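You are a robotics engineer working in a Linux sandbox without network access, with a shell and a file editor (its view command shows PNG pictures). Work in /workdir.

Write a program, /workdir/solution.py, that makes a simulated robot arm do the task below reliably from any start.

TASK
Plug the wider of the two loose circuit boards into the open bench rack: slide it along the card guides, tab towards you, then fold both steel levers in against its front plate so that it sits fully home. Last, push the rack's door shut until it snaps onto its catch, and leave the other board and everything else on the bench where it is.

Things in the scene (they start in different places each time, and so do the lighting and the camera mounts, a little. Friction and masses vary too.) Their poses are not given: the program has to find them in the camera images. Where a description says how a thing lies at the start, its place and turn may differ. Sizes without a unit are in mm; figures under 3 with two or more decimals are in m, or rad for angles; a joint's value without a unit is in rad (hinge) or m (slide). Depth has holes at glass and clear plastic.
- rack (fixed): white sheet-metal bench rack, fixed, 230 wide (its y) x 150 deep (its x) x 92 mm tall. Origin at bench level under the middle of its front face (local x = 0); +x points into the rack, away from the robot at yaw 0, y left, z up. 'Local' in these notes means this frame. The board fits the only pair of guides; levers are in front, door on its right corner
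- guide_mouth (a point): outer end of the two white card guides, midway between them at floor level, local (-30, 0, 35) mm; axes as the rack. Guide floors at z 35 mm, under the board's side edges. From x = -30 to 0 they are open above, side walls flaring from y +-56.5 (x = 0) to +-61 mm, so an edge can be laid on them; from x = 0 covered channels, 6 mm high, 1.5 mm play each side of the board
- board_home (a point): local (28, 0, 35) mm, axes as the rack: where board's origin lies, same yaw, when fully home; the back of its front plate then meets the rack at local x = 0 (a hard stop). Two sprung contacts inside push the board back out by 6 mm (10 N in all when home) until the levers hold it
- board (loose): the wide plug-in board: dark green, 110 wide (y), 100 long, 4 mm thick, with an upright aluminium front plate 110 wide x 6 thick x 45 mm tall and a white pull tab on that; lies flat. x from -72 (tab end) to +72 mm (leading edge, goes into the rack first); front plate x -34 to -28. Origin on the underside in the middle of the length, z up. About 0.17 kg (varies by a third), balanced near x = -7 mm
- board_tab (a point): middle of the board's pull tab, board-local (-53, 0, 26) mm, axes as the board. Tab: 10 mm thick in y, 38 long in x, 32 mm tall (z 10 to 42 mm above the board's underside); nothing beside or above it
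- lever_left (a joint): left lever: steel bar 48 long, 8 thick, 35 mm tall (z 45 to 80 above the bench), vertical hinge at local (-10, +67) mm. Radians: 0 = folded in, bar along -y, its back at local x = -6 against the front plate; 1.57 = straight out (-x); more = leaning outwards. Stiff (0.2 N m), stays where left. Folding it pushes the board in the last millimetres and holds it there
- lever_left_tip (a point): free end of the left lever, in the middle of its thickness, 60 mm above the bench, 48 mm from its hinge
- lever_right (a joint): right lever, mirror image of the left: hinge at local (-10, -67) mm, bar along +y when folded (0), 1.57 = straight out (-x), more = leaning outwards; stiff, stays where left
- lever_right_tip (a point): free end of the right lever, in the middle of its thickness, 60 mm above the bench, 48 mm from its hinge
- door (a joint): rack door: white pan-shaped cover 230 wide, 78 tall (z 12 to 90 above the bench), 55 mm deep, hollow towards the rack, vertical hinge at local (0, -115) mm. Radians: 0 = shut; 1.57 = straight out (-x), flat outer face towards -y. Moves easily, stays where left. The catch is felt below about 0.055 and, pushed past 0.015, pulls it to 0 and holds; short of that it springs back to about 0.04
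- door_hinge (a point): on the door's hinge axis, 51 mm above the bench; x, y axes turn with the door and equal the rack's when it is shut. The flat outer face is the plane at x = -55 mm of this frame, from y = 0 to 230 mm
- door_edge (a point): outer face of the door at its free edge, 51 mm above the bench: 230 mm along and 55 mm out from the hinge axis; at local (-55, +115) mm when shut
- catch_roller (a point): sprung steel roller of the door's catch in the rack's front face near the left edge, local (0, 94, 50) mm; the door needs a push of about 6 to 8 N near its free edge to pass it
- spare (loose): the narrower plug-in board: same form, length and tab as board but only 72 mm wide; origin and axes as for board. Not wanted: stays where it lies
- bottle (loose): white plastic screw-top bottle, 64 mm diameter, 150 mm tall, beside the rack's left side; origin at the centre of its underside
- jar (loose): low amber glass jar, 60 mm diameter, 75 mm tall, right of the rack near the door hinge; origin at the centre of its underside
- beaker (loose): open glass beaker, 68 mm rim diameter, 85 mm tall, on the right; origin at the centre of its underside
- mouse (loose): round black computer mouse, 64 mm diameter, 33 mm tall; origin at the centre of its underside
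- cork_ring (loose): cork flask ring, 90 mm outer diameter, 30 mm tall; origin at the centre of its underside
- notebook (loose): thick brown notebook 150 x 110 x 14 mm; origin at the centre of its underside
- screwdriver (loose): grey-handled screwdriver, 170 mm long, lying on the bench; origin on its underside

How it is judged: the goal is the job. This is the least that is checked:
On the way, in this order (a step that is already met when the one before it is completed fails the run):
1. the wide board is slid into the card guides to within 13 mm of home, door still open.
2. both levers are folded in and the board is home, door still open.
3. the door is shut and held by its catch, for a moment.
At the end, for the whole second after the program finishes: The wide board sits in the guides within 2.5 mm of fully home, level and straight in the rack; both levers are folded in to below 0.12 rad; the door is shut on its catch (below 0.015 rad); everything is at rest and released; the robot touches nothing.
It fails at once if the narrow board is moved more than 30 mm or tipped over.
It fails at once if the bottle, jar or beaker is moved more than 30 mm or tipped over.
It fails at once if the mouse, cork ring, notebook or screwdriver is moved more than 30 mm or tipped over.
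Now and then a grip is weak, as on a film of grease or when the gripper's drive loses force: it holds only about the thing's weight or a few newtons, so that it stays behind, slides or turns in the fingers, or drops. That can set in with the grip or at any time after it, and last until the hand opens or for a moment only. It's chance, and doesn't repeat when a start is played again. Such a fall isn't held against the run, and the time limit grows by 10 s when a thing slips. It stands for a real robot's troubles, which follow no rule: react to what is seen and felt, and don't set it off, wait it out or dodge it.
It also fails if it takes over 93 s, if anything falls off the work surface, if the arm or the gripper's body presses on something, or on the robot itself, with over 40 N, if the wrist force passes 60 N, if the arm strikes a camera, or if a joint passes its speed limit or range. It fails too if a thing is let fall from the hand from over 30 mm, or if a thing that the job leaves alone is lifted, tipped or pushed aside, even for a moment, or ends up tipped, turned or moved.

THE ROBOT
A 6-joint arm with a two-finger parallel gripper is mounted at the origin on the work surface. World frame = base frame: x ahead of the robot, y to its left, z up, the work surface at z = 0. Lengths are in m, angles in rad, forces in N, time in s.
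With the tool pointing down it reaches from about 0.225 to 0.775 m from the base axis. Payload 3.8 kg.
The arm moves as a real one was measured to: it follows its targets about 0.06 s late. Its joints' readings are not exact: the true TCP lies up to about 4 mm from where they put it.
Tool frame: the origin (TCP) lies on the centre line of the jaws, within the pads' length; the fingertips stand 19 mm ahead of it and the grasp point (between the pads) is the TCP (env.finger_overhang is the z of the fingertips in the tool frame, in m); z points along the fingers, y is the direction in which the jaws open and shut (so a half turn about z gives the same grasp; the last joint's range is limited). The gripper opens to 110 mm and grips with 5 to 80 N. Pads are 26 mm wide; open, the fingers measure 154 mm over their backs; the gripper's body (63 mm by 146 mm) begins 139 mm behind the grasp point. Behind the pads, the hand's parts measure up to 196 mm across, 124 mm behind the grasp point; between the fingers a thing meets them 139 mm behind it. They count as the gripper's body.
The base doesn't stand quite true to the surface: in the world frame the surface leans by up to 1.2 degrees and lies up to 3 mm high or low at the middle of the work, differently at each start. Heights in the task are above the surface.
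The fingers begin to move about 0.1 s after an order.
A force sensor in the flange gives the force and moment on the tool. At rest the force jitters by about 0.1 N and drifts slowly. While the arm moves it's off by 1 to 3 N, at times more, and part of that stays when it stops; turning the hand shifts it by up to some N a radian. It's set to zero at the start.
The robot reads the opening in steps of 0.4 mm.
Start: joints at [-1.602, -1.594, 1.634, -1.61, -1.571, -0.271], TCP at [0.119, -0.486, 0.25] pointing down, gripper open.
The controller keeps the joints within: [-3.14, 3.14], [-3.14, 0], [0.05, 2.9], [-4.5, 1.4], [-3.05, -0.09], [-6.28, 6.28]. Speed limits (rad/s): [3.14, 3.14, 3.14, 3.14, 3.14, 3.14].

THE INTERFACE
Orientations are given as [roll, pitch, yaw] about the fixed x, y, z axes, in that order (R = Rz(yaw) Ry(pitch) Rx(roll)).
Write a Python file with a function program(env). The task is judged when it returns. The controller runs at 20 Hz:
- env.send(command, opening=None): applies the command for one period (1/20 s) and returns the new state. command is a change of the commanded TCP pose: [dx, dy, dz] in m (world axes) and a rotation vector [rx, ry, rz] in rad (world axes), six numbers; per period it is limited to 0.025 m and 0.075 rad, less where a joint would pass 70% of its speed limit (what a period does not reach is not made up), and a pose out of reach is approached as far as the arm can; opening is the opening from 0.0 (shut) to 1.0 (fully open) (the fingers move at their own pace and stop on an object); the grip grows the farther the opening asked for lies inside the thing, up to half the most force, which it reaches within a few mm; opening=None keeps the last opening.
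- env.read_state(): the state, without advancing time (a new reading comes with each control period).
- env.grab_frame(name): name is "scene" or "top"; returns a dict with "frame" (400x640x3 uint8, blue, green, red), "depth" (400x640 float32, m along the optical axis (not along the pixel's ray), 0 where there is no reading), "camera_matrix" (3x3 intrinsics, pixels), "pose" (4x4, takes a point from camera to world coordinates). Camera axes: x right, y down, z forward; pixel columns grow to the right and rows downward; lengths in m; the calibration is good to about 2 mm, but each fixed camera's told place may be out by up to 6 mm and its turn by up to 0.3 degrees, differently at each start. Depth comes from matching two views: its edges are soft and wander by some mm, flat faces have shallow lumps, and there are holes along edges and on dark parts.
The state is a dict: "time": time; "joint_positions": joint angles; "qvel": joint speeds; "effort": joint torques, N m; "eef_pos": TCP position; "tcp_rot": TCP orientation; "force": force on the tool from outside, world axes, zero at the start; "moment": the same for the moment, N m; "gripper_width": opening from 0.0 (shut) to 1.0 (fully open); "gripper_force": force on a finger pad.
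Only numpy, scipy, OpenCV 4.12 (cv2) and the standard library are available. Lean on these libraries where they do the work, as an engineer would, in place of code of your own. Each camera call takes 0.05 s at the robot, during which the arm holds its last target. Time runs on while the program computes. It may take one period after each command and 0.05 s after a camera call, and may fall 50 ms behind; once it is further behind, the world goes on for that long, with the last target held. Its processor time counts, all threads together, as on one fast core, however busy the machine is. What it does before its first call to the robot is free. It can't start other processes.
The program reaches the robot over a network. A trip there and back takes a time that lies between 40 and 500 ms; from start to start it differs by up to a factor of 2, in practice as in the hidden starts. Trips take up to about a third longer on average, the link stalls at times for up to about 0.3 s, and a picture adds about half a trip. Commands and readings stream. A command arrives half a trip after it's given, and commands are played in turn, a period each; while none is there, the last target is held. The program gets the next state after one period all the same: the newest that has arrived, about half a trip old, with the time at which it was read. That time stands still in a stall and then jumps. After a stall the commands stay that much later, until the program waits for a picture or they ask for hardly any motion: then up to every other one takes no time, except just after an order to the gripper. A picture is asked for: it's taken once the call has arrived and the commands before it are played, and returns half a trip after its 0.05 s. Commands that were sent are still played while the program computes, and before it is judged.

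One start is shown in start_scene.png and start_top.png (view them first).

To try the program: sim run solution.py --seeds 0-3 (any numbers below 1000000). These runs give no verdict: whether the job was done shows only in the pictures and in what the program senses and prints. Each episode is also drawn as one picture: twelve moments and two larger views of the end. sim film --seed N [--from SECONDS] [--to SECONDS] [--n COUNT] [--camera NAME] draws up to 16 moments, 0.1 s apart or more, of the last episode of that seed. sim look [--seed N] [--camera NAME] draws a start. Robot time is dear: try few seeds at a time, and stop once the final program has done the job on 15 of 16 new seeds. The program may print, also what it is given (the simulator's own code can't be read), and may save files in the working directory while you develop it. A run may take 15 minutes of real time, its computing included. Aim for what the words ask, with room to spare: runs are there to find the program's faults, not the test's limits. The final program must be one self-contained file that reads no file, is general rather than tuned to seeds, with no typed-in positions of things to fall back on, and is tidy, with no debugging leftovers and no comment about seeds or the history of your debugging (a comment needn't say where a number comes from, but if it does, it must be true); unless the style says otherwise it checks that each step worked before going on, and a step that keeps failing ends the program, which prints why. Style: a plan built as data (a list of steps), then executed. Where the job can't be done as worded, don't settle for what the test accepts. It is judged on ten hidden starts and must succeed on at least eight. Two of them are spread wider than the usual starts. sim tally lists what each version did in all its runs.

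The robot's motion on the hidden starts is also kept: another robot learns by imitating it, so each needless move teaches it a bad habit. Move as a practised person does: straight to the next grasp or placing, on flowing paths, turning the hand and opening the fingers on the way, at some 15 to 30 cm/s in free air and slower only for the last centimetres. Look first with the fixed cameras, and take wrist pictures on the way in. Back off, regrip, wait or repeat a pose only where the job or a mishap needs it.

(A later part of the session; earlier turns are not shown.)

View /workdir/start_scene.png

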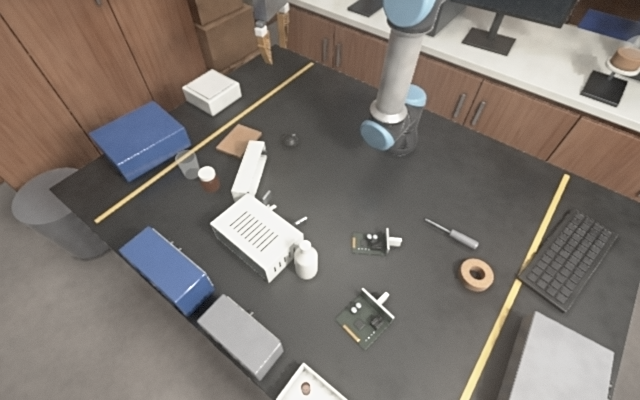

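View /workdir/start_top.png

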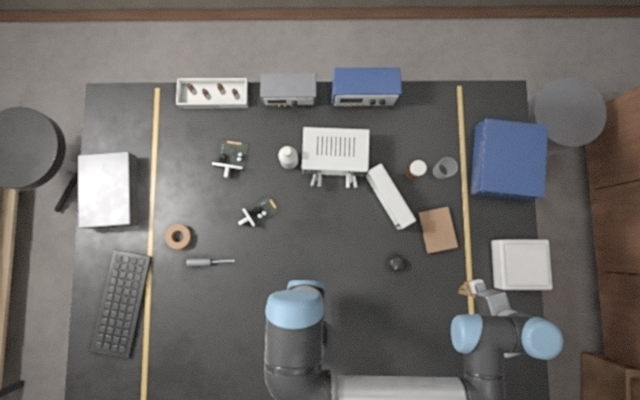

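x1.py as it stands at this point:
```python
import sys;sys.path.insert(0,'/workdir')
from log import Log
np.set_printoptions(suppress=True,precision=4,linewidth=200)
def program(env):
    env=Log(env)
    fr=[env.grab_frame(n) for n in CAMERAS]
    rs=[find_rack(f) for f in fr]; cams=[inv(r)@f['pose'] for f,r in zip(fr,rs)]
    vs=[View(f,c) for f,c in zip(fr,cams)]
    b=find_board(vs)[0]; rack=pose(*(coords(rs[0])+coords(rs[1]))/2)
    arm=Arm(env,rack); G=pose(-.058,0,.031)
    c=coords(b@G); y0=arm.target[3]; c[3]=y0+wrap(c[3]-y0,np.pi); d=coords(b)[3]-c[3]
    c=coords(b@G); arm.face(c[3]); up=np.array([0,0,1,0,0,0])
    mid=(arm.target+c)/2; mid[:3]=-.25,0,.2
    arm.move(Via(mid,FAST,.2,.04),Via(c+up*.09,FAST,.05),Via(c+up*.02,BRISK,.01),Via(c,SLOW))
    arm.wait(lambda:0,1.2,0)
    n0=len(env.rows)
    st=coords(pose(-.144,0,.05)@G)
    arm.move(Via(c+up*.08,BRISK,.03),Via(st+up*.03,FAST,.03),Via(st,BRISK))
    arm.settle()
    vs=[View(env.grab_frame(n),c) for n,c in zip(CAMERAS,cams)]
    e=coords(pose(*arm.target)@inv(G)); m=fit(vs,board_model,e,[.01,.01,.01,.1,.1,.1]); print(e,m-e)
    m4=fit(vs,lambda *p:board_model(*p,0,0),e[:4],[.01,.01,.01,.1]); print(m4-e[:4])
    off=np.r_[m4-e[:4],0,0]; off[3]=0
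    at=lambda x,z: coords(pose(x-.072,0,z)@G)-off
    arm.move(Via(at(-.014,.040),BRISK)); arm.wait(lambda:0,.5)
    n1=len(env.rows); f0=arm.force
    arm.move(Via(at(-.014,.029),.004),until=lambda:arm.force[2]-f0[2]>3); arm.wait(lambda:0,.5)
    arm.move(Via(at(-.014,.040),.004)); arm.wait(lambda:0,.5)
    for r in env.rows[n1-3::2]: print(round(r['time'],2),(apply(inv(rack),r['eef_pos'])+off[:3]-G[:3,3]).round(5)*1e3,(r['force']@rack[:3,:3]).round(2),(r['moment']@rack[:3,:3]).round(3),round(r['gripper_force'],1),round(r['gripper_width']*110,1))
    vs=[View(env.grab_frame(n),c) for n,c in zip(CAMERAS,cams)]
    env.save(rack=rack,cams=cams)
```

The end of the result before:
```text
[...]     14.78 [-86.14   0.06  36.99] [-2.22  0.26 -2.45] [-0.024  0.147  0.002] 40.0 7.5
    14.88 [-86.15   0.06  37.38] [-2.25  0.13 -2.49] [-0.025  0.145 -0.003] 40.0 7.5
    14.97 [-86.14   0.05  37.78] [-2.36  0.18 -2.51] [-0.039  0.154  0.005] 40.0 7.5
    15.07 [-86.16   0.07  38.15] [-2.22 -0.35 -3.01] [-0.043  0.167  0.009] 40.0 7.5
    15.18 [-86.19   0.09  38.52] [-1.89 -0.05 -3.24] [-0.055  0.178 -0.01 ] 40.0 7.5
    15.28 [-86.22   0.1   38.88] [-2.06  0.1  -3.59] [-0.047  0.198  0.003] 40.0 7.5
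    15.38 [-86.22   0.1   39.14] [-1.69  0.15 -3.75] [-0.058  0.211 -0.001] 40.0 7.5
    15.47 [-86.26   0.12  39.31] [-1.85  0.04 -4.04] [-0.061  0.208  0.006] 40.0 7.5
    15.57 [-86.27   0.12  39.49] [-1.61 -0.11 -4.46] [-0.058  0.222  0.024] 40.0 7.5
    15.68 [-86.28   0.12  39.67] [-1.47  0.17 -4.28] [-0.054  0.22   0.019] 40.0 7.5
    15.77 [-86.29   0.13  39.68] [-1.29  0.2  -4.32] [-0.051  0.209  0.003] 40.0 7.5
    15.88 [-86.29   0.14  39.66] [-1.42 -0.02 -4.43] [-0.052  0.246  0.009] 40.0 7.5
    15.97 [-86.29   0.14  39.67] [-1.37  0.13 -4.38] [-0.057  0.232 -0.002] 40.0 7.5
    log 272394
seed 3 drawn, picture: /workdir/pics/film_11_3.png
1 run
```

```bash
cd /workdir; cat > pl.py <<'E'
import pickle,sys,numpy as np,cv2
from scipy.spatial.transform import Rotation as Ro
np.set_printoptions(suppress=True,linewidth=200)
L=pickle.load(open(f'logs/{sys.argv[1]}.pkl','rb'));rack=L['rack'];t0,t1=map(float,sys.argv[2:4]);st=int(sys.argv[4]) if len(sys.argv)>4 else 2
R=rack[:3,:3];p0=L['shots'][0][2]['eef_pos']
for r in L['rows'][::st]:
    if t0<=r['time']<=t1:
        H=Ro.from_euler('xyz',r['tcp_rot']).as_matrix()
        print('%.2f'%r['time'],((r['eef_pos']-rack[:3,3])@R*1e3).round(1),((p0+r['cum']-r['eef_pos'])@R*1e3).round(1),(r['force']@R).round(1),(r['moment']@H).round(3),round(r['gripper_force'],1),round(r['gripper_width']*110,1))
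E
cat > sh.py <<'E'
import pickle,sys,numpy as np,cv2
L=pickle.load(open(f'logs/{sys.argv[1]}.pkl','rb'));rack=L['rack'];ims=[]
for n,f,s in L['shots'][2:]:
    q=f['camera_matrix']@(np.linalg.inv(f['pose'])@rack@[-.1,0,.09,1])[:3];u,v=(q[:2]/q[2]).astype(int)
    ims.append(cv2.resize(f['frame'][v-80:v+70,u-75:u+75],None,fx=4,fy=4,interpolation=cv2.INTER_CUBIC));cv2.putText(ims[-1],'%.1f'%s['time'],(5,25),0,1,(0,255,255),2)
ims=ims[:8]
while len(ims)%4 and len(ims)>4: ims.append(ims[0]*0)
cv2.imwrite('a.png',np.vstack([np.hstack(ims[i:i+4]) for i in range(0,len(ims),4)]))
E
python3 pl.py 272394 4 10.8; python3 sh.py 272394
```

View /workdir/a.png

```text
4.00 [-135.3  287.3  138.6] [14.7 36.8 -7.9] [-1.3 -0.9  0.2] [ 0.024  0.053 -0.003] 0.0 40.2
4.10 [-125.8  311.2  133.4] [14.  35.2 -8.2] [-1.6 -0.3 -0. ] [ 0.016  0.06  -0.015] 0.0 40.2
4.20 [-116.3  334.9  128.3] [ 10.4  26.1 -13.7] [-0.2  0.9 -0.4] [-0.13   0.013  0.002] 0.0 40.2
4.30 [-108.6  354.1  121. ] [  5.2  13.3 -19.8] [-0.8  1.3  1.2] [-0.253 -0.019 -0.009] 0.0 40.2
4.40 [-104.5  364.8  108.7] [  1.8   4.4 -22.2] [-1.4  0.9  0.4] [-0.172  0.017  0.015] 0.0 40.2
4.50 [-102.9  368.7   94.4] [  0.2   0.5 -22.9] [-2.1  0.7 -0.1] [-0.076  0.034 -0.015] 0.0 40.2
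4.60 [-102.7  369.3   79.5] [ -0.   -0.1 -22.2] [-1.8  0.3  0.3] [ 0.018  0.068 -0.014] 0.0 40.2
4.70 [-102.7  369.2   64.7] [  0.   -0.  -15.5] [-1.8  0.3  0.2] [ 0.029  0.066 -0.007] 0.0 40.2
4.80 [-103.   369.1   52.7] [ 0.3  0.1 -8.6] [-2.   0.3 -2.2] [ 0.018  0.078 -0.012] 0.0 40.2
4.89 [-102.9  369.2   47. ] [ 0.2  0.1 -7.8] [-1.9  0.7 -0.5] [0.02  0.08  0.003] 0.0 40.2
4.99 [-102.7  369.2   42.2] [-0.  0. -8.] [-2.6  0.  -0.6] [ 0.026  0.079 -0.011] 0.0 40.2
5.10 [-102.7  369.2   36.9] [ 0.  -0.  -5.9] [-1.7 -0.5 -0.1] [ 0.021  0.063 -0.002] 0.0 40.2
5.20 [-102.8  369.2   32.2] [ 0.1  0.  -1.2] [-2.1 -0.  -1.4] [ 0.022  0.07  -0.001] 0.0 40.2
5.29 [-102.9  369.2   30.8] [0.2 0.  0.2] [-1.9  0.3 -0.8] [0.01  0.069 0.001] 0.0 40.2
5.40 [-102.7  369.2   31. ] [0. 0. 0.] [-1.9  0.2 -0.3] [ 0.016  0.054 -0.009] 0.0 17.1
5.49 [-102.7  369.2   31. ] [0. 0. 0.] [-1.6  0.4 -0.7] [ 0.076  0.001 -0.018] 40.0 7.8
5.60 [-102.7  369.2   31. ] [0. 0. 0.] [-1.7  0.2 -0.6] [0.049 0.01  0.   ] 40.0 7.8
5.70 [-102.7  369.2   31. ] [0. 0. 0.] [-1.8  0.2 -0.8] [0.049 0.034 0.   ] 24.3 8.2
5.80 [-102.7  369.2   31. ] [0. 0. 0.] [-1.6  0.2 -0.7] [0.052 0.019 0.005] 24.0 8.5
5.89 [-102.7  369.2   31. ] [0. 0. 0.] [-1.7  0.4 -0.7] [ 0.048  0.019 -0.005] 24.0 8.5
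6.00 [-102.7  369.2   31. ] [0. 0. 0.] [-1.9  0.2 -0.6] [ 0.049  0.043 -0.004] 24.0 8.5
6.10 [-102.7  369.2   31. ] [0. 0. 0.] [-1.7  0.1 -0.7] [ 0.051  0.022 -0.   ] 24.0 8.5
6.20 [-102.7  369.2   31. ] [0. 0. 0.] [-1.6  0.2 -0.5] [0.042 0.038 0.006] 24.0 8.5
6.30 [-102.7  369.2   31. ] [0. 0. 0.] [-1.7  0.  -0.5] [0.039 0.031 0.006] 24.0 8.5
6.39 [-102.7  369.2   31. ] [0.  0.  3.5] [-1.7  0.2 -0.6] [ 0.032  0.026 -0.001] 24.0 8.5
6.50 [-102.9  369.2   31.8] [ 0.2  0.  13. ] [-1.8  0.4 -2.7] [0.013 0.044 0.015] 24.0 8.5
6.60 [-103.1  369.1   38.2] [ 0.4  0.1 21.5] [-1.5  0.1 -2.3] [ 0.018  0.022 -0.001] 24.0 8.2
6.70 [-103.1  369.1   51.2] [ 0.4  0.1 23.4] [-2.   0.7 -2.8] [ 0.017  0.149 -0.011] 40.0 7.5
6.80 [-102.9  369.2   66.4] [-0.  -0.7 23.2] [-1.8 -0.1 -2.9] [ 0.02   0.122 -0.003] 40.0 7.5
6.90 [-102.8  369.    81.4] [-1.7 -6.5 21.5] [-1.6  0.4 -2.9] [-0.05   0.105 -0.017] 40.0 7.5
7.00 [-103.6  366.4   95.9] [ -4.7 -17.8  14.3] [-1.2  1.3 -1.5] [-0.235  0.069 -0.015] 40.0 7.5
7.10 [-106.   357.   106.9] [ -8.2 -30.4   4.1] [-1.1  2.1 -1.2] [-0.305  0.069 -0.018] 40.0 7.5
7.20 [-110.6  339.2  111. ] [-10.7 -39.4  -0. ] [-1.4  1.5 -1.4] [-0.269  0.076 -0.005] 40.0 7.5
7.29 [-116.9  316.7  110.9] [-11.7 -43.7   0.1] [-2.4  0.3 -2.5] [-0.055  0.142 -0.009] 40.0 7.5
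7.32 [-118.7  310.   110.9] [-17.1 -63.9   0.1] [-2.2  0.1 -2. ] [0.001 0.132 0.004] 40.0 7.5
7.50 [-129.   271.5  110.9] [-14.1 -52.4   0.1] [ 0.4  7.9 -2.6] [-1.404 -0.163 -0.03 ] 40.0 7.5
7.60 [-135.   249.5  110.9] [-15.3 -57.3   0.1] [-2.2  0.4 -1.9] [-0.038  0.151 -0.01 ] 40.0 7.5
7.70 [-142.3  222.4  110.8] [-15.2 -57.1   0.2] [-2.1 -0.4 -2.3] [ 0.013  0.165 -0.003] 40.0 7.5
7.80 [-149.5  195.4  110.9] [-15.3 -57.1   0.1] [-2.4 -1.5 -1.7] [0.019 0.162 0.004] 40.0 7.5
7.90 [-156.8  168.5  110.9] [-15.3 -57.1   0.1] [-2.7 -0.2 -0.7] [ 0.013  0.148 -0.006] 40.0 7.5
7.99 [-163.4  143.9  110.9] [-15.8 -59.3   0.1] [-3.   0.3 -1.8] [0.01  0.175 0.   ] 40.0 7.5
8.09 [-170.7  117.4  110.8] [-15.8 -59.8   0.2] [-2.4  7.  -1.4] [-2.269  0.337 -0.676] 41.5 7.8
8.20 [-178.5   88.7  110.7] [-14.7 -56.1   0.3] [-2.9  7.4 -2.1] [-2.73   0.124 -1.002] 44.9 8.5
8.30 [-186.    62.1  110.5] [-12.1 -47.9   0.5] [-6.2  8.2 -0.7] [-2.783  1.467 -0.892] 44.7 8.5
8.40 [-192.5   35.7  110.9] [ -8.6 -32.4  -4.1] [-2.6 -3.4 -1.5] [0.583 0.203 0.079] 40.0 7.5
8.49 [-197.4   17.6  110.8] [ -4.6 -17.6 -16. ] [-2.3 -1.6 -2. ] [ 0.298  0.252 -0.002] 40.0 7.5
8.60 [-200.8    4.2  107.4] [ -1.2  -4.2 -22.9] [-2.1 -1.3 -0.2] [0.357 0.233 0.005] 40.0 7.5
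8.70 [-201.9   -0.1   96.8] [ -0.1   0.1 -15.8] [-2.  -0.7 -1.9] [0.192 0.188 0.016] 40.0 7.5
8.80 [-202.3    0.1   85.4] [ 0.3 -0.1 -4.4] [-2.2  0.2 -3.3] [0.005 0.166 0.005] 40.0 7.5
8.89 [-202.3    0.2   81.1] [ 0.3 -0.2 -0.1] [-1.7  0.1 -3. ] [ 0.016  0.141 -0.009] 40.0 7.5
9.00 [-202.2    0.1   80.7] [ 0.2 -0.1  0.3] [-1.5 -0.1 -2.1] [ 0.03   0.137 -0.004] 40.0 7.5
9.67 [-202.1    0.1   80.9] [ 1.  -0.1  0.1] [-1.9  0.2 -1.9] [0.013 0.155 0.003] 40.0 7.5
9.78 [-202.     0.1   80.9] [ 6.8 -0.2  0.2] [-2.5  0.2 -1.8] [ 0.023  0.252 -0.01 ] 40.0 7.5
9.87 [-199.6    0.    80.8] [16.4 -0.4  0.3] [-3.5  0.3 -2. ] [ 0.022  0.392 -0.008] 40.0 7.5
9.97 [-191.3   -0.2   81. ] [22.  -0.5  0.2] [-3.3 -0.7 -2.6] [ 0.016  0.375 -0.015] 40.0 7.5
10.07 [-177.    -0.5   81.1] [21.3 -0.4  0.2] [-1.6  0.7 -2.4] [0.032 0.155 0.002] 40.0 7.5
10.18 [-163.1   -0.7   81.1] [16.5 -0.4  0.3] [-2.5 -0.1 -2.9] [ 0.061  0.269 -0.013] 40.0 7.5
10.28 [-151.2   -1.    81.1] [ 7.6 -0.2  0.3] [-1.1 -0.6 -3.6] [ 0.113  0.273 -0.013] 40.0 7.5
10.38 [-145.    -1.1   81. ] [ 1.4 -0.1  0.4] [-1.9  0.  -4.1] [ 0.133  0.318 -0.019] 40.0 7.5
10.47 [-143.8   -1.1   81. ] [ 0.3 -0.1  0.4] [-3.1 -0.1 -4.2] [ 0.152  0.44  -0.01 ] 40.0 7.5
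10.57 [-143.8   -1.1   81.1] [ 0.3 -0.1  0.4] [-2.7  0.3 -4.2] [ 0.099  0.353 -0.007] 40.0 7.5
10.68 [-143.8   -1.1   81.1] [ 0.3 -0.1  0.3] [-2.5  0.2 -4.2] [ 0.097  0.33  -0.009] 40.0 7.5
10.78 [-143.8   -1.1   81.1] [ 0.3 -0.1  0.3] [-2.6  0.3 -4.3] [ 0.077  0.306 -0.016] 40.0 7.5
```

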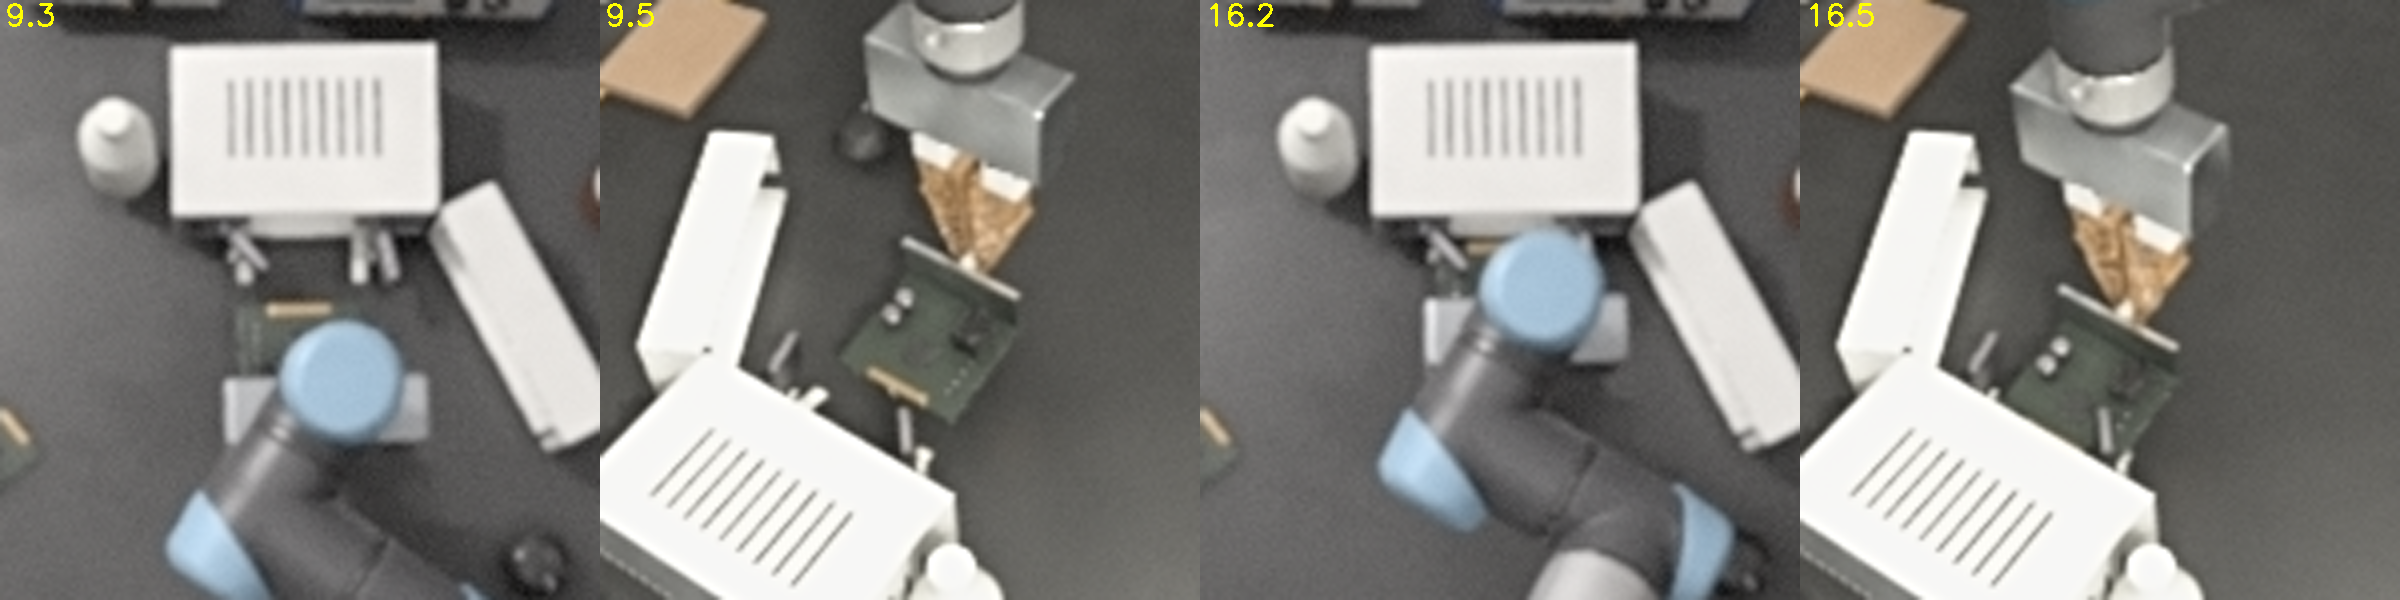

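```bash
cd /workdir; cat > p_plan.py <<'E'
# ----------------------------------------------------------- path planning

UP = np.array([0, 0, 1, 0, 0, 0])
BOARD_OUTLINE = np.array(list(product((-31, -5, 20, 46, 72), (-55, -28, 0, 28, 55)))
                         + [(-52, 0), (-72, 0), (-58, 25), (-58, -25)]) * MM


def clearance(views, above, board=None):
    """A map of the distance to whatever is taller than `above`, the board left out."""
    points = np.vstack([view.points[(view.height > above) & (view.height < 0.17)] for view in views])
    if board is not None:
        x, y, _ = apply(inv(board), points).T
        points = points[(abs(x) > 80 * MM) | (abs(y) > 63 * MM)]
    cells = np.round(cell_of(points)).astype(int)
    cells = cells[:, ((cells.T >= 0) & (cells.T < GRID.shape[:2])).all(1)]
    taken = np.zeros(GRID.shape[:2], int)
    np.add.at(taken, tuple(cells), 1)
    crowded = ndimage.uniform_filter(taken.astype(float), 3) > 0.4
    return ndimage.distance_transform_edt(~(crowded & (taken > 0))) * CELL


def carry_path(start, goal, tall, low, turns):
    """The curve in x, y and yaw that best keeps the board off tall things and from over low ones."""
    offsets = np.linspace(-0.24, 0.24, 9)
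    dx, dy, share, turn = np.array(list(product(offsets, offsets, np.linspace(0, 1, 5), turns))).T
    controls, goals = np.tile((start + goal) / 2, (len(dx), 1)), np.tile(goal, (len(dx), 1))
    controls[:, :2] += np.c_[dx, dy]
    controls[:, 3], goals[:, 3] = start[3] + share * turn, start[3] + turn
    u = np.linspace(0, 1, 21)[:, None, None]
    paths = (1 - u) ** 2 * start + 2 * u * (1 - u) * controls + u * u * goals
    outline = (BOARD_OUTLINE - GRASP[:2, 3]) @ [1, 1j]
    swept = (paths[..., :2] @ [1, 1j])[..., None] + np.exp(1j * paths[..., 3:4]) * outline
    cells = cell_of(np.stack([swept.real, swept.imag], -1))

    def intrusion(gaps, margin):
        nearest = ndimage.map_coordinates(gaps, cells, order=0, mode="nearest").min(2)
        return (np.maximum(1 - nearest / margin, 0) ** 2).mean(0)

    length = norm(np.diff(paths, axis=0) * METRIC, axis=2).sum(0)
    cost = length + 40 * intrusion(tall, 40 * MM) + 0.4 * intrusion(low, 20 * MM)
    return paths[:, cost.argmin()]


GRASP=pose(-.058,0,.031)
E
python3 - <<'E'
s=open('/workdir/x1.py').read()
s=s.replace("    arm=Arm(env,rack);","    tall=clearance(vs,.058);low=clearance(vs,.018,b)\n    arm=Arm(env,rack);")
s=s.replace("    arm.move(Via(c+up*.08,BRISK,.03),Via(st+up*.03,FAST,.03),Via(st,BRISK))","""    t=-c[3];P=carry_path(c+up*.06,st+up*.01,tall,low,[t,t-np.sign(t)*2*np.pi])
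    arm.move(*[Via(p,FAST,.02) for p in P])""")
s=s.replace("env.rows[n1-3::2]","env.rows[n1-3::3]")
s=s.replace("    vs=[View(env.grab_frame(n),c) for n,c in zip(CAMERAS,cams)]\n    env.save","    env.save")
s=s.replace("    arm.move(Via(at(-.014,.040),.004)); arm.wait(lambda:0,.5)\n","    vs=[View(env.grab_frame(n),c) for n,c in zip(CAMERAS,cams)]\n    arm.move(Via(at(-.014,.040),.004)); arm.wait(lambda:0,.5)\n")
open('/workdir/x1.py','w').write(s)
E
cat p_head.py p_vis.py p_arm.py p_plan.py x1.py > run.py; sim run run.py --seeds 0-1
```

```text
seed 0: ran (20.86 s, 0.49 s of it while the program computed)
  peaks (forces smoothed over 0.04 s; joint_speed as a share of its limit): {'wrist_N': 2.89, 'joint_speed': 0.48}
  printed:
    [-0.144  0.     0.06   0.     0.    -0.   ] [-0.0003  0.0037 -0.0116  0.0277  0.0334 -0.0026]
    [-0.0002  0.0035 -0.0135  0.0289]
    11.62 [-86.15   0.    39.83] [-7.2  -4.03 -1.51] [-0.187  0.298 -0.06 ] 40.0 7.8
    11.78 [-86.14   0.01  39.85] [-6.91 -3.92 -1.6 ] [-0.192  0.293 -0.064] 40.0 7.8
    11.93 [-86.14   0.    39.76] [-7.11 -4.11 -1.54] [-0.188  0.291 -0.054] 40.0 7.8
    12.07 [-86.15   0.    39.45] [-6.9  -3.86 -1.77] [-0.186  0.287 -0.052] 40.0 7.8
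    12.22 [-86.15   0.    39.15] [-7.1  -3.8  -1.69] [-0.179  0.292 -0.055] 40.0 7.8
    12.38 [-86.14   0.02  38.65] [-7.11 -3.8  -1.75] [-0.201  0.29  -0.055] 40.0 7.8
    12.53 [-86.14   0.    38.06] [-6.85 -3.84 -1.63] [-0.187  0.284 -0.05 ] 40.0 7.8
    12.68 [-86.15   0.01  37.45] [-6.75 -3.96 -1.6 ] [-0.179  0.278 -0.05 ] 40.0 7.8
    12.82 [-86.14   0.    36.85] [-6.49 -3.73 -1.5 ] [-0.176  0.29  -0.044] 40.0 7.8
    12.97 [-86.14   0.    36.25] [-6.4  -4.04 -1.38] [-0.195  0.278 -0.038] 40.0 7.8
    13.12 [-86.15   0.    35.66] [-6.49 -4.06 -1.18] [-0.196  0.273 -0.048] 40.0 7.8
    13.28 [-86.15   0.01  35.06] [-6.59 -4.24 -1.71] [-0.198  0.287 -0.054] 40.0 7.8
    13.43 [-86.14   0.    34.46] [-6.88 -4.1  -1.24] [-0.198  0.3   -0.054] 40.0 7.8
    13.57 [-86.14   0.01  33.87] [-6.91 -4.26 -1.22] [-0.199  0.276 -0.065] 40.0 7.8
    13.72 [-86.11  -0.    33.31] [-7.19 -4.36 -0.81] [-0.216  0.26  -0.054] 40.0 7.8
    13.88 [-86.07  -0.01  32.75] [-7.14 -3.93 -0.21] [-0.207  0.239 -0.053] 40.0 7.8
    14.03 [-86.04  -0.    32.18] [-7.27 -3.95  0.02] [-0.219  0.226 -0.06 ] 40.0 7.8
    14.18 [-86.    -0.    31.63] [-7.44 -3.7   0.51] [-0.228  0.208 -0.055] 40.0 7.8
    14.32 [-85.98  -0.01  31.05] [-7.31 -3.76  0.74] [-0.231  0.201 -0.042] 40.0 7.8
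    14.47 [-85.95  -0.01  30.48] [-7.09 -4.13  1.06] [-0.265  0.12  -0.053] 40.0 7.8
    14.62 [-85.93  -0.02  29.91] [-7.25 -4.43  0.94] [-0.291  0.119 -0.048] 40.0 7.8
    14.78 [-85.91  -0.02  29.59] [-7.14 -4.15  1.11] [-0.279  0.13  -0.057] 40.0 7.8
    14.93 [-85.9   -0.02  29.31] [-7.07 -4.28  1.16] [-0.286  0.124 -0.045] 40.0 7.8
    15.07 [-85.91  -0.03  29.1 ] [-7.35 -4.22  1.43] [-0.274  0.136 -0.049] 40.0 7.8
    15.22 [-85.91  -0.02  29.11] [-7.47 -4.16  1.66] [-0.271  0.152 -0.049] 40.0 7.8
    15.38 [-85.9   -0.02  29.11] [-7.37 -4.15  1.37] [-0.275  0.142 -0.046] 40.0 7.8
    15.95 [-85.91  -0.02  29.11] [-7.22 -4.07  1.39] [-0.28   0.104 -0.053] 40.0 7.8
    16.1 [-85.86  -0.03  29.41] [-6.37 -4.02  1.17] [-0.275 -0.062 -0.035] 40.0 7.8
    16.25 [-85.83  -0.02  29.72] [-6.27 -4.25  0.62] [-0.279 -0.138 -0.048] 40.0 7.8
    16.4 [-85.89  -0.03  30.07] [-6.77 -4.47  0.32] [-0.276 -0.069 -0.046] 40.0 7.8
    16.55 [-85.93  -0.03  30.64] [-6.54 -3.88 -0.13] [-0.257  0.001 -0.044] 40.0 7.8
    16.7 [-85.98  -0.03  31.19] [-6.68 -4.   -0.64] [-0.23   0.073 -0.049] 40.0 7.8
    16.85 [-86.03  -0.02  31.75] [-6.58 -3.91 -1.01] [-0.226  0.14  -0.038] 40.0 7.8
    17.0 [-86.09  -0.02  32.3 ] [-6.43 -4.38 -1.33] [-0.23   0.19  -0.049] 40.0 7.8
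    17.15 [-86.13  -0.    32.85] [-6.82 -4.34 -1.59] [-0.199  0.269 -0.049] 40.0 7.8
    17.3 [-86.16   0.    33.43] [-6.76 -4.37 -1.82] [-0.189  0.275 -0.041] 40.0 7.8
    17.45 [-86.15   0.    34.03] [-6.74 -4.52 -1.79] [-0.197  0.296 -0.058] 40.0 7.8
    17.6 [-86.15   0.01  34.63] [-6.77 -4.7  -2.45] [-0.201  0.29  -0.058] 40.0 7.8
    17.75 [-86.16   0.01  35.23] [-6.99 -4.34 -2.26] [-0.198  0.296 -0.048] 40.0 7.8
    17.9 [-86.15   0.    35.83] [-6.95 -4.   -2.13] [-0.186  0.286 -0.056] 40.0 7.8
    18.05 [-86.16  -0.    36.42] [-6.56 -4.14 -1.79] [-0.191  0.276 -0.047] 40.0 7.8
    18.2 [-86.16   0.01  37.02] [-6.7  -4.2  -2.15] [-0.194  0.288 -0.05 ] 40.0 7.8
    18.35 [-86.15   0.01  37.63] [-6.53 -4.39 -2.05] [-0.194  0.284 -0.064] 40.0 7.8
    18.5 [-86.16  -0.    38.22] [-6.62 -4.59 -1.66] [-0.206  0.286 -0.053] 40.0 7.8
    18.65 [-86.15  -0.    38.82] [-6.6  -4.07 -2.08] [-0.191  0.287 -0.059] 40.0 7.8
    18.8 [-86.13  -0.    39.26] [-6.78 -4.16 -2.18] [-0.19   0.294 -0.054] 40.0 7.8
    18.95 [-86.16   0.01  39.54] [-6.47 -4.24 -2.05] [-0.198  0.283 -0.046] 40.0 7.8
    19.1 [-86.14   0.    39.84] [-6.29 -4.29 -1.8 ] [-0.207  0.267 -0.05 ] 40.0 7.8
    19.25 [-86.16   0.01  39.85] [-6.4  -4.18 -1.87] [-0.192  0.272 -0.052] 40.0 7.8
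    19.4 [-86.16   0.    39.84] [-6.55 -4.49 -1.88] [-0.198  0.268 -0.054] 40.0 7.8
    log 293708
seed 1: ran (27.11 s, 0.48 s of it while the program computed)
  peaks (forces smoothed over 0.04 s; joint_speed as a share of its limit): {'wrist_N': 19.78, 'joint_speed': 0.48}
  printed:
    [-0.144 -0.     0.06  -0.     0.     0.   ] [ 0.0023  0.0127  0.0022  0.0122 -0.0328  0.033 ]
    [0.0016 0.0122 0.0028 0.0348]
    20.82 [-87.     0.08  39.72] [-18.18   2.51   5.59] [0.437 3.399 0.833] 42.7 8.5
    20.98 [-86.99   0.08  39.72] [-18.06   2.32   5.45] [0.434 3.387 0.842] 42.7 8.5
    21.12 [-87.     0.07  39.64] [-18.44   2.3    5.6 ] [0.402 3.446 0.831] 42.7 8.5
    21.27 [-87.02   0.05  39.34] [-18.63   2.29   5.8 ] [0.345 3.552 0.827] 42.7 8.5
    21.43 [-87.05   0.02  39.04] [-19.06   1.99   6.16] [0.3   3.654 0.834] 42.7 8.5
    21.57 [-87.09  -0.03  38.55] [-19.95   1.76   6.52] [0.184 3.831 0.841] 42.7 8.5
    21.73 [-87.14  -0.09  37.96] [-20.84   1.16   7.13] [0.09  4.041 0.834] 42.8 8.5
    21.88 [-87.17  -0.15  37.37] [-20.95   1.04   7.22] [-0.008  4.172  0.835] 42.7 8.5
    22.02 [-87.21  -0.2   36.79] [-21.89   0.77   7.52] [-0.121  4.326  0.828] 42.7 8.5
    22.18 [-87.24  -0.25  36.21] [-22.16   0.57   7.54] [-0.197  4.439  0.818] 42.7 8.5
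    22.32 [-87.27  -0.31  35.62] [-22.74   0.27   7.86] [-0.305  4.602  0.825] 42.7 8.5
    22.48 [-87.3   -0.35  35.03] [-22.99  -0.03   8.42] [-0.403  4.728  0.818] 42.7 8.5
    22.62 [-87.34  -0.4   34.44] [-24.14  -0.43   8.99] [-0.481  4.852  0.837] 42.7 8.5
    22.77 [-87.36  -0.42  34.22] [-23.72  -0.29   8.93] [-0.498  4.9    0.824] 42.7 8.5
    22.93 [-87.35  -0.42  34.23] [-23.78  -0.51   9.03] [-0.512  4.898  0.828] 42.7 8.5
    23.5 [-87.35  -0.43  34.24] [-24.15  -0.2    9.1 ] [-0.519  4.887  0.825] 42.7 8.5
    23.65 [-87.35  -0.43  34.33] [-23.96  -0.43   8.95] [-0.541  4.846  0.817] 42.7 8.5
    23.8 [-87.31  -0.42  34.64] [-23.2   -0.41   8.63] [-0.515  4.727  0.784] 42.7 8.5
    23.95 [-87.28  -0.41  34.95] [-22.59   0.06   8.24] [-0.48   4.618  0.777] 42.7 8.5
    24.1 [-87.25  -0.36  35.52] [-22.6   -0.26   7.76] [-0.399  4.46   0.788] 42.7 8.5
    24.25 [-87.21  -0.31  36.11] [-21.57   0.38   7.5 ] [-0.302  4.263  0.78 ] 42.6 8.5
    24.4 [-87.16  -0.25  36.7 ] [-20.81   0.83   6.61] [-0.203  4.085  0.792] 42.6 8.5
    24.55 [-87.11  -0.2   37.29] [-20.02   1.19   5.98] [-0.085  3.909  0.766] 42.6 8.5
    24.7 [-87.07  -0.13  37.88] [-19.41   1.8    5.8 ] [0.022 3.728 0.782] 42.5 8.5
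    24.85 [-87.04  -0.07  38.45] [-18.54   1.6    5.49] [0.112 3.537 0.785] 42.5 8.5
    25.0 [-86.99  -0.02  39.03] [-17.91   1.99   4.9 ] [0.215 3.367 0.801] 42.5 8.5
    25.15 [-86.96   0.03  39.34] [-17.56   2.35   4.72] [0.289 3.253 0.806] 42.5 8.5
    25.3 [-86.94   0.05  39.64] [-17.18   2.73   4.56] [0.342 3.174 0.798] 42.4 8.5
    25.45 [-86.94   0.06  39.74] [-17.09   2.65   4.45] [0.354 3.159 0.798] 42.4 8.5
    25.6 [-86.94   0.07  39.73] [-17.11   2.89   4.54] [0.345 3.17  0.795] 42.4 8.5
    log 298884
seed 0 drawn, picture: /workdir/pics/film_13_0.png
seed 1 drawn, picture: /workdir/pics/film_13_1.png
2 run
```

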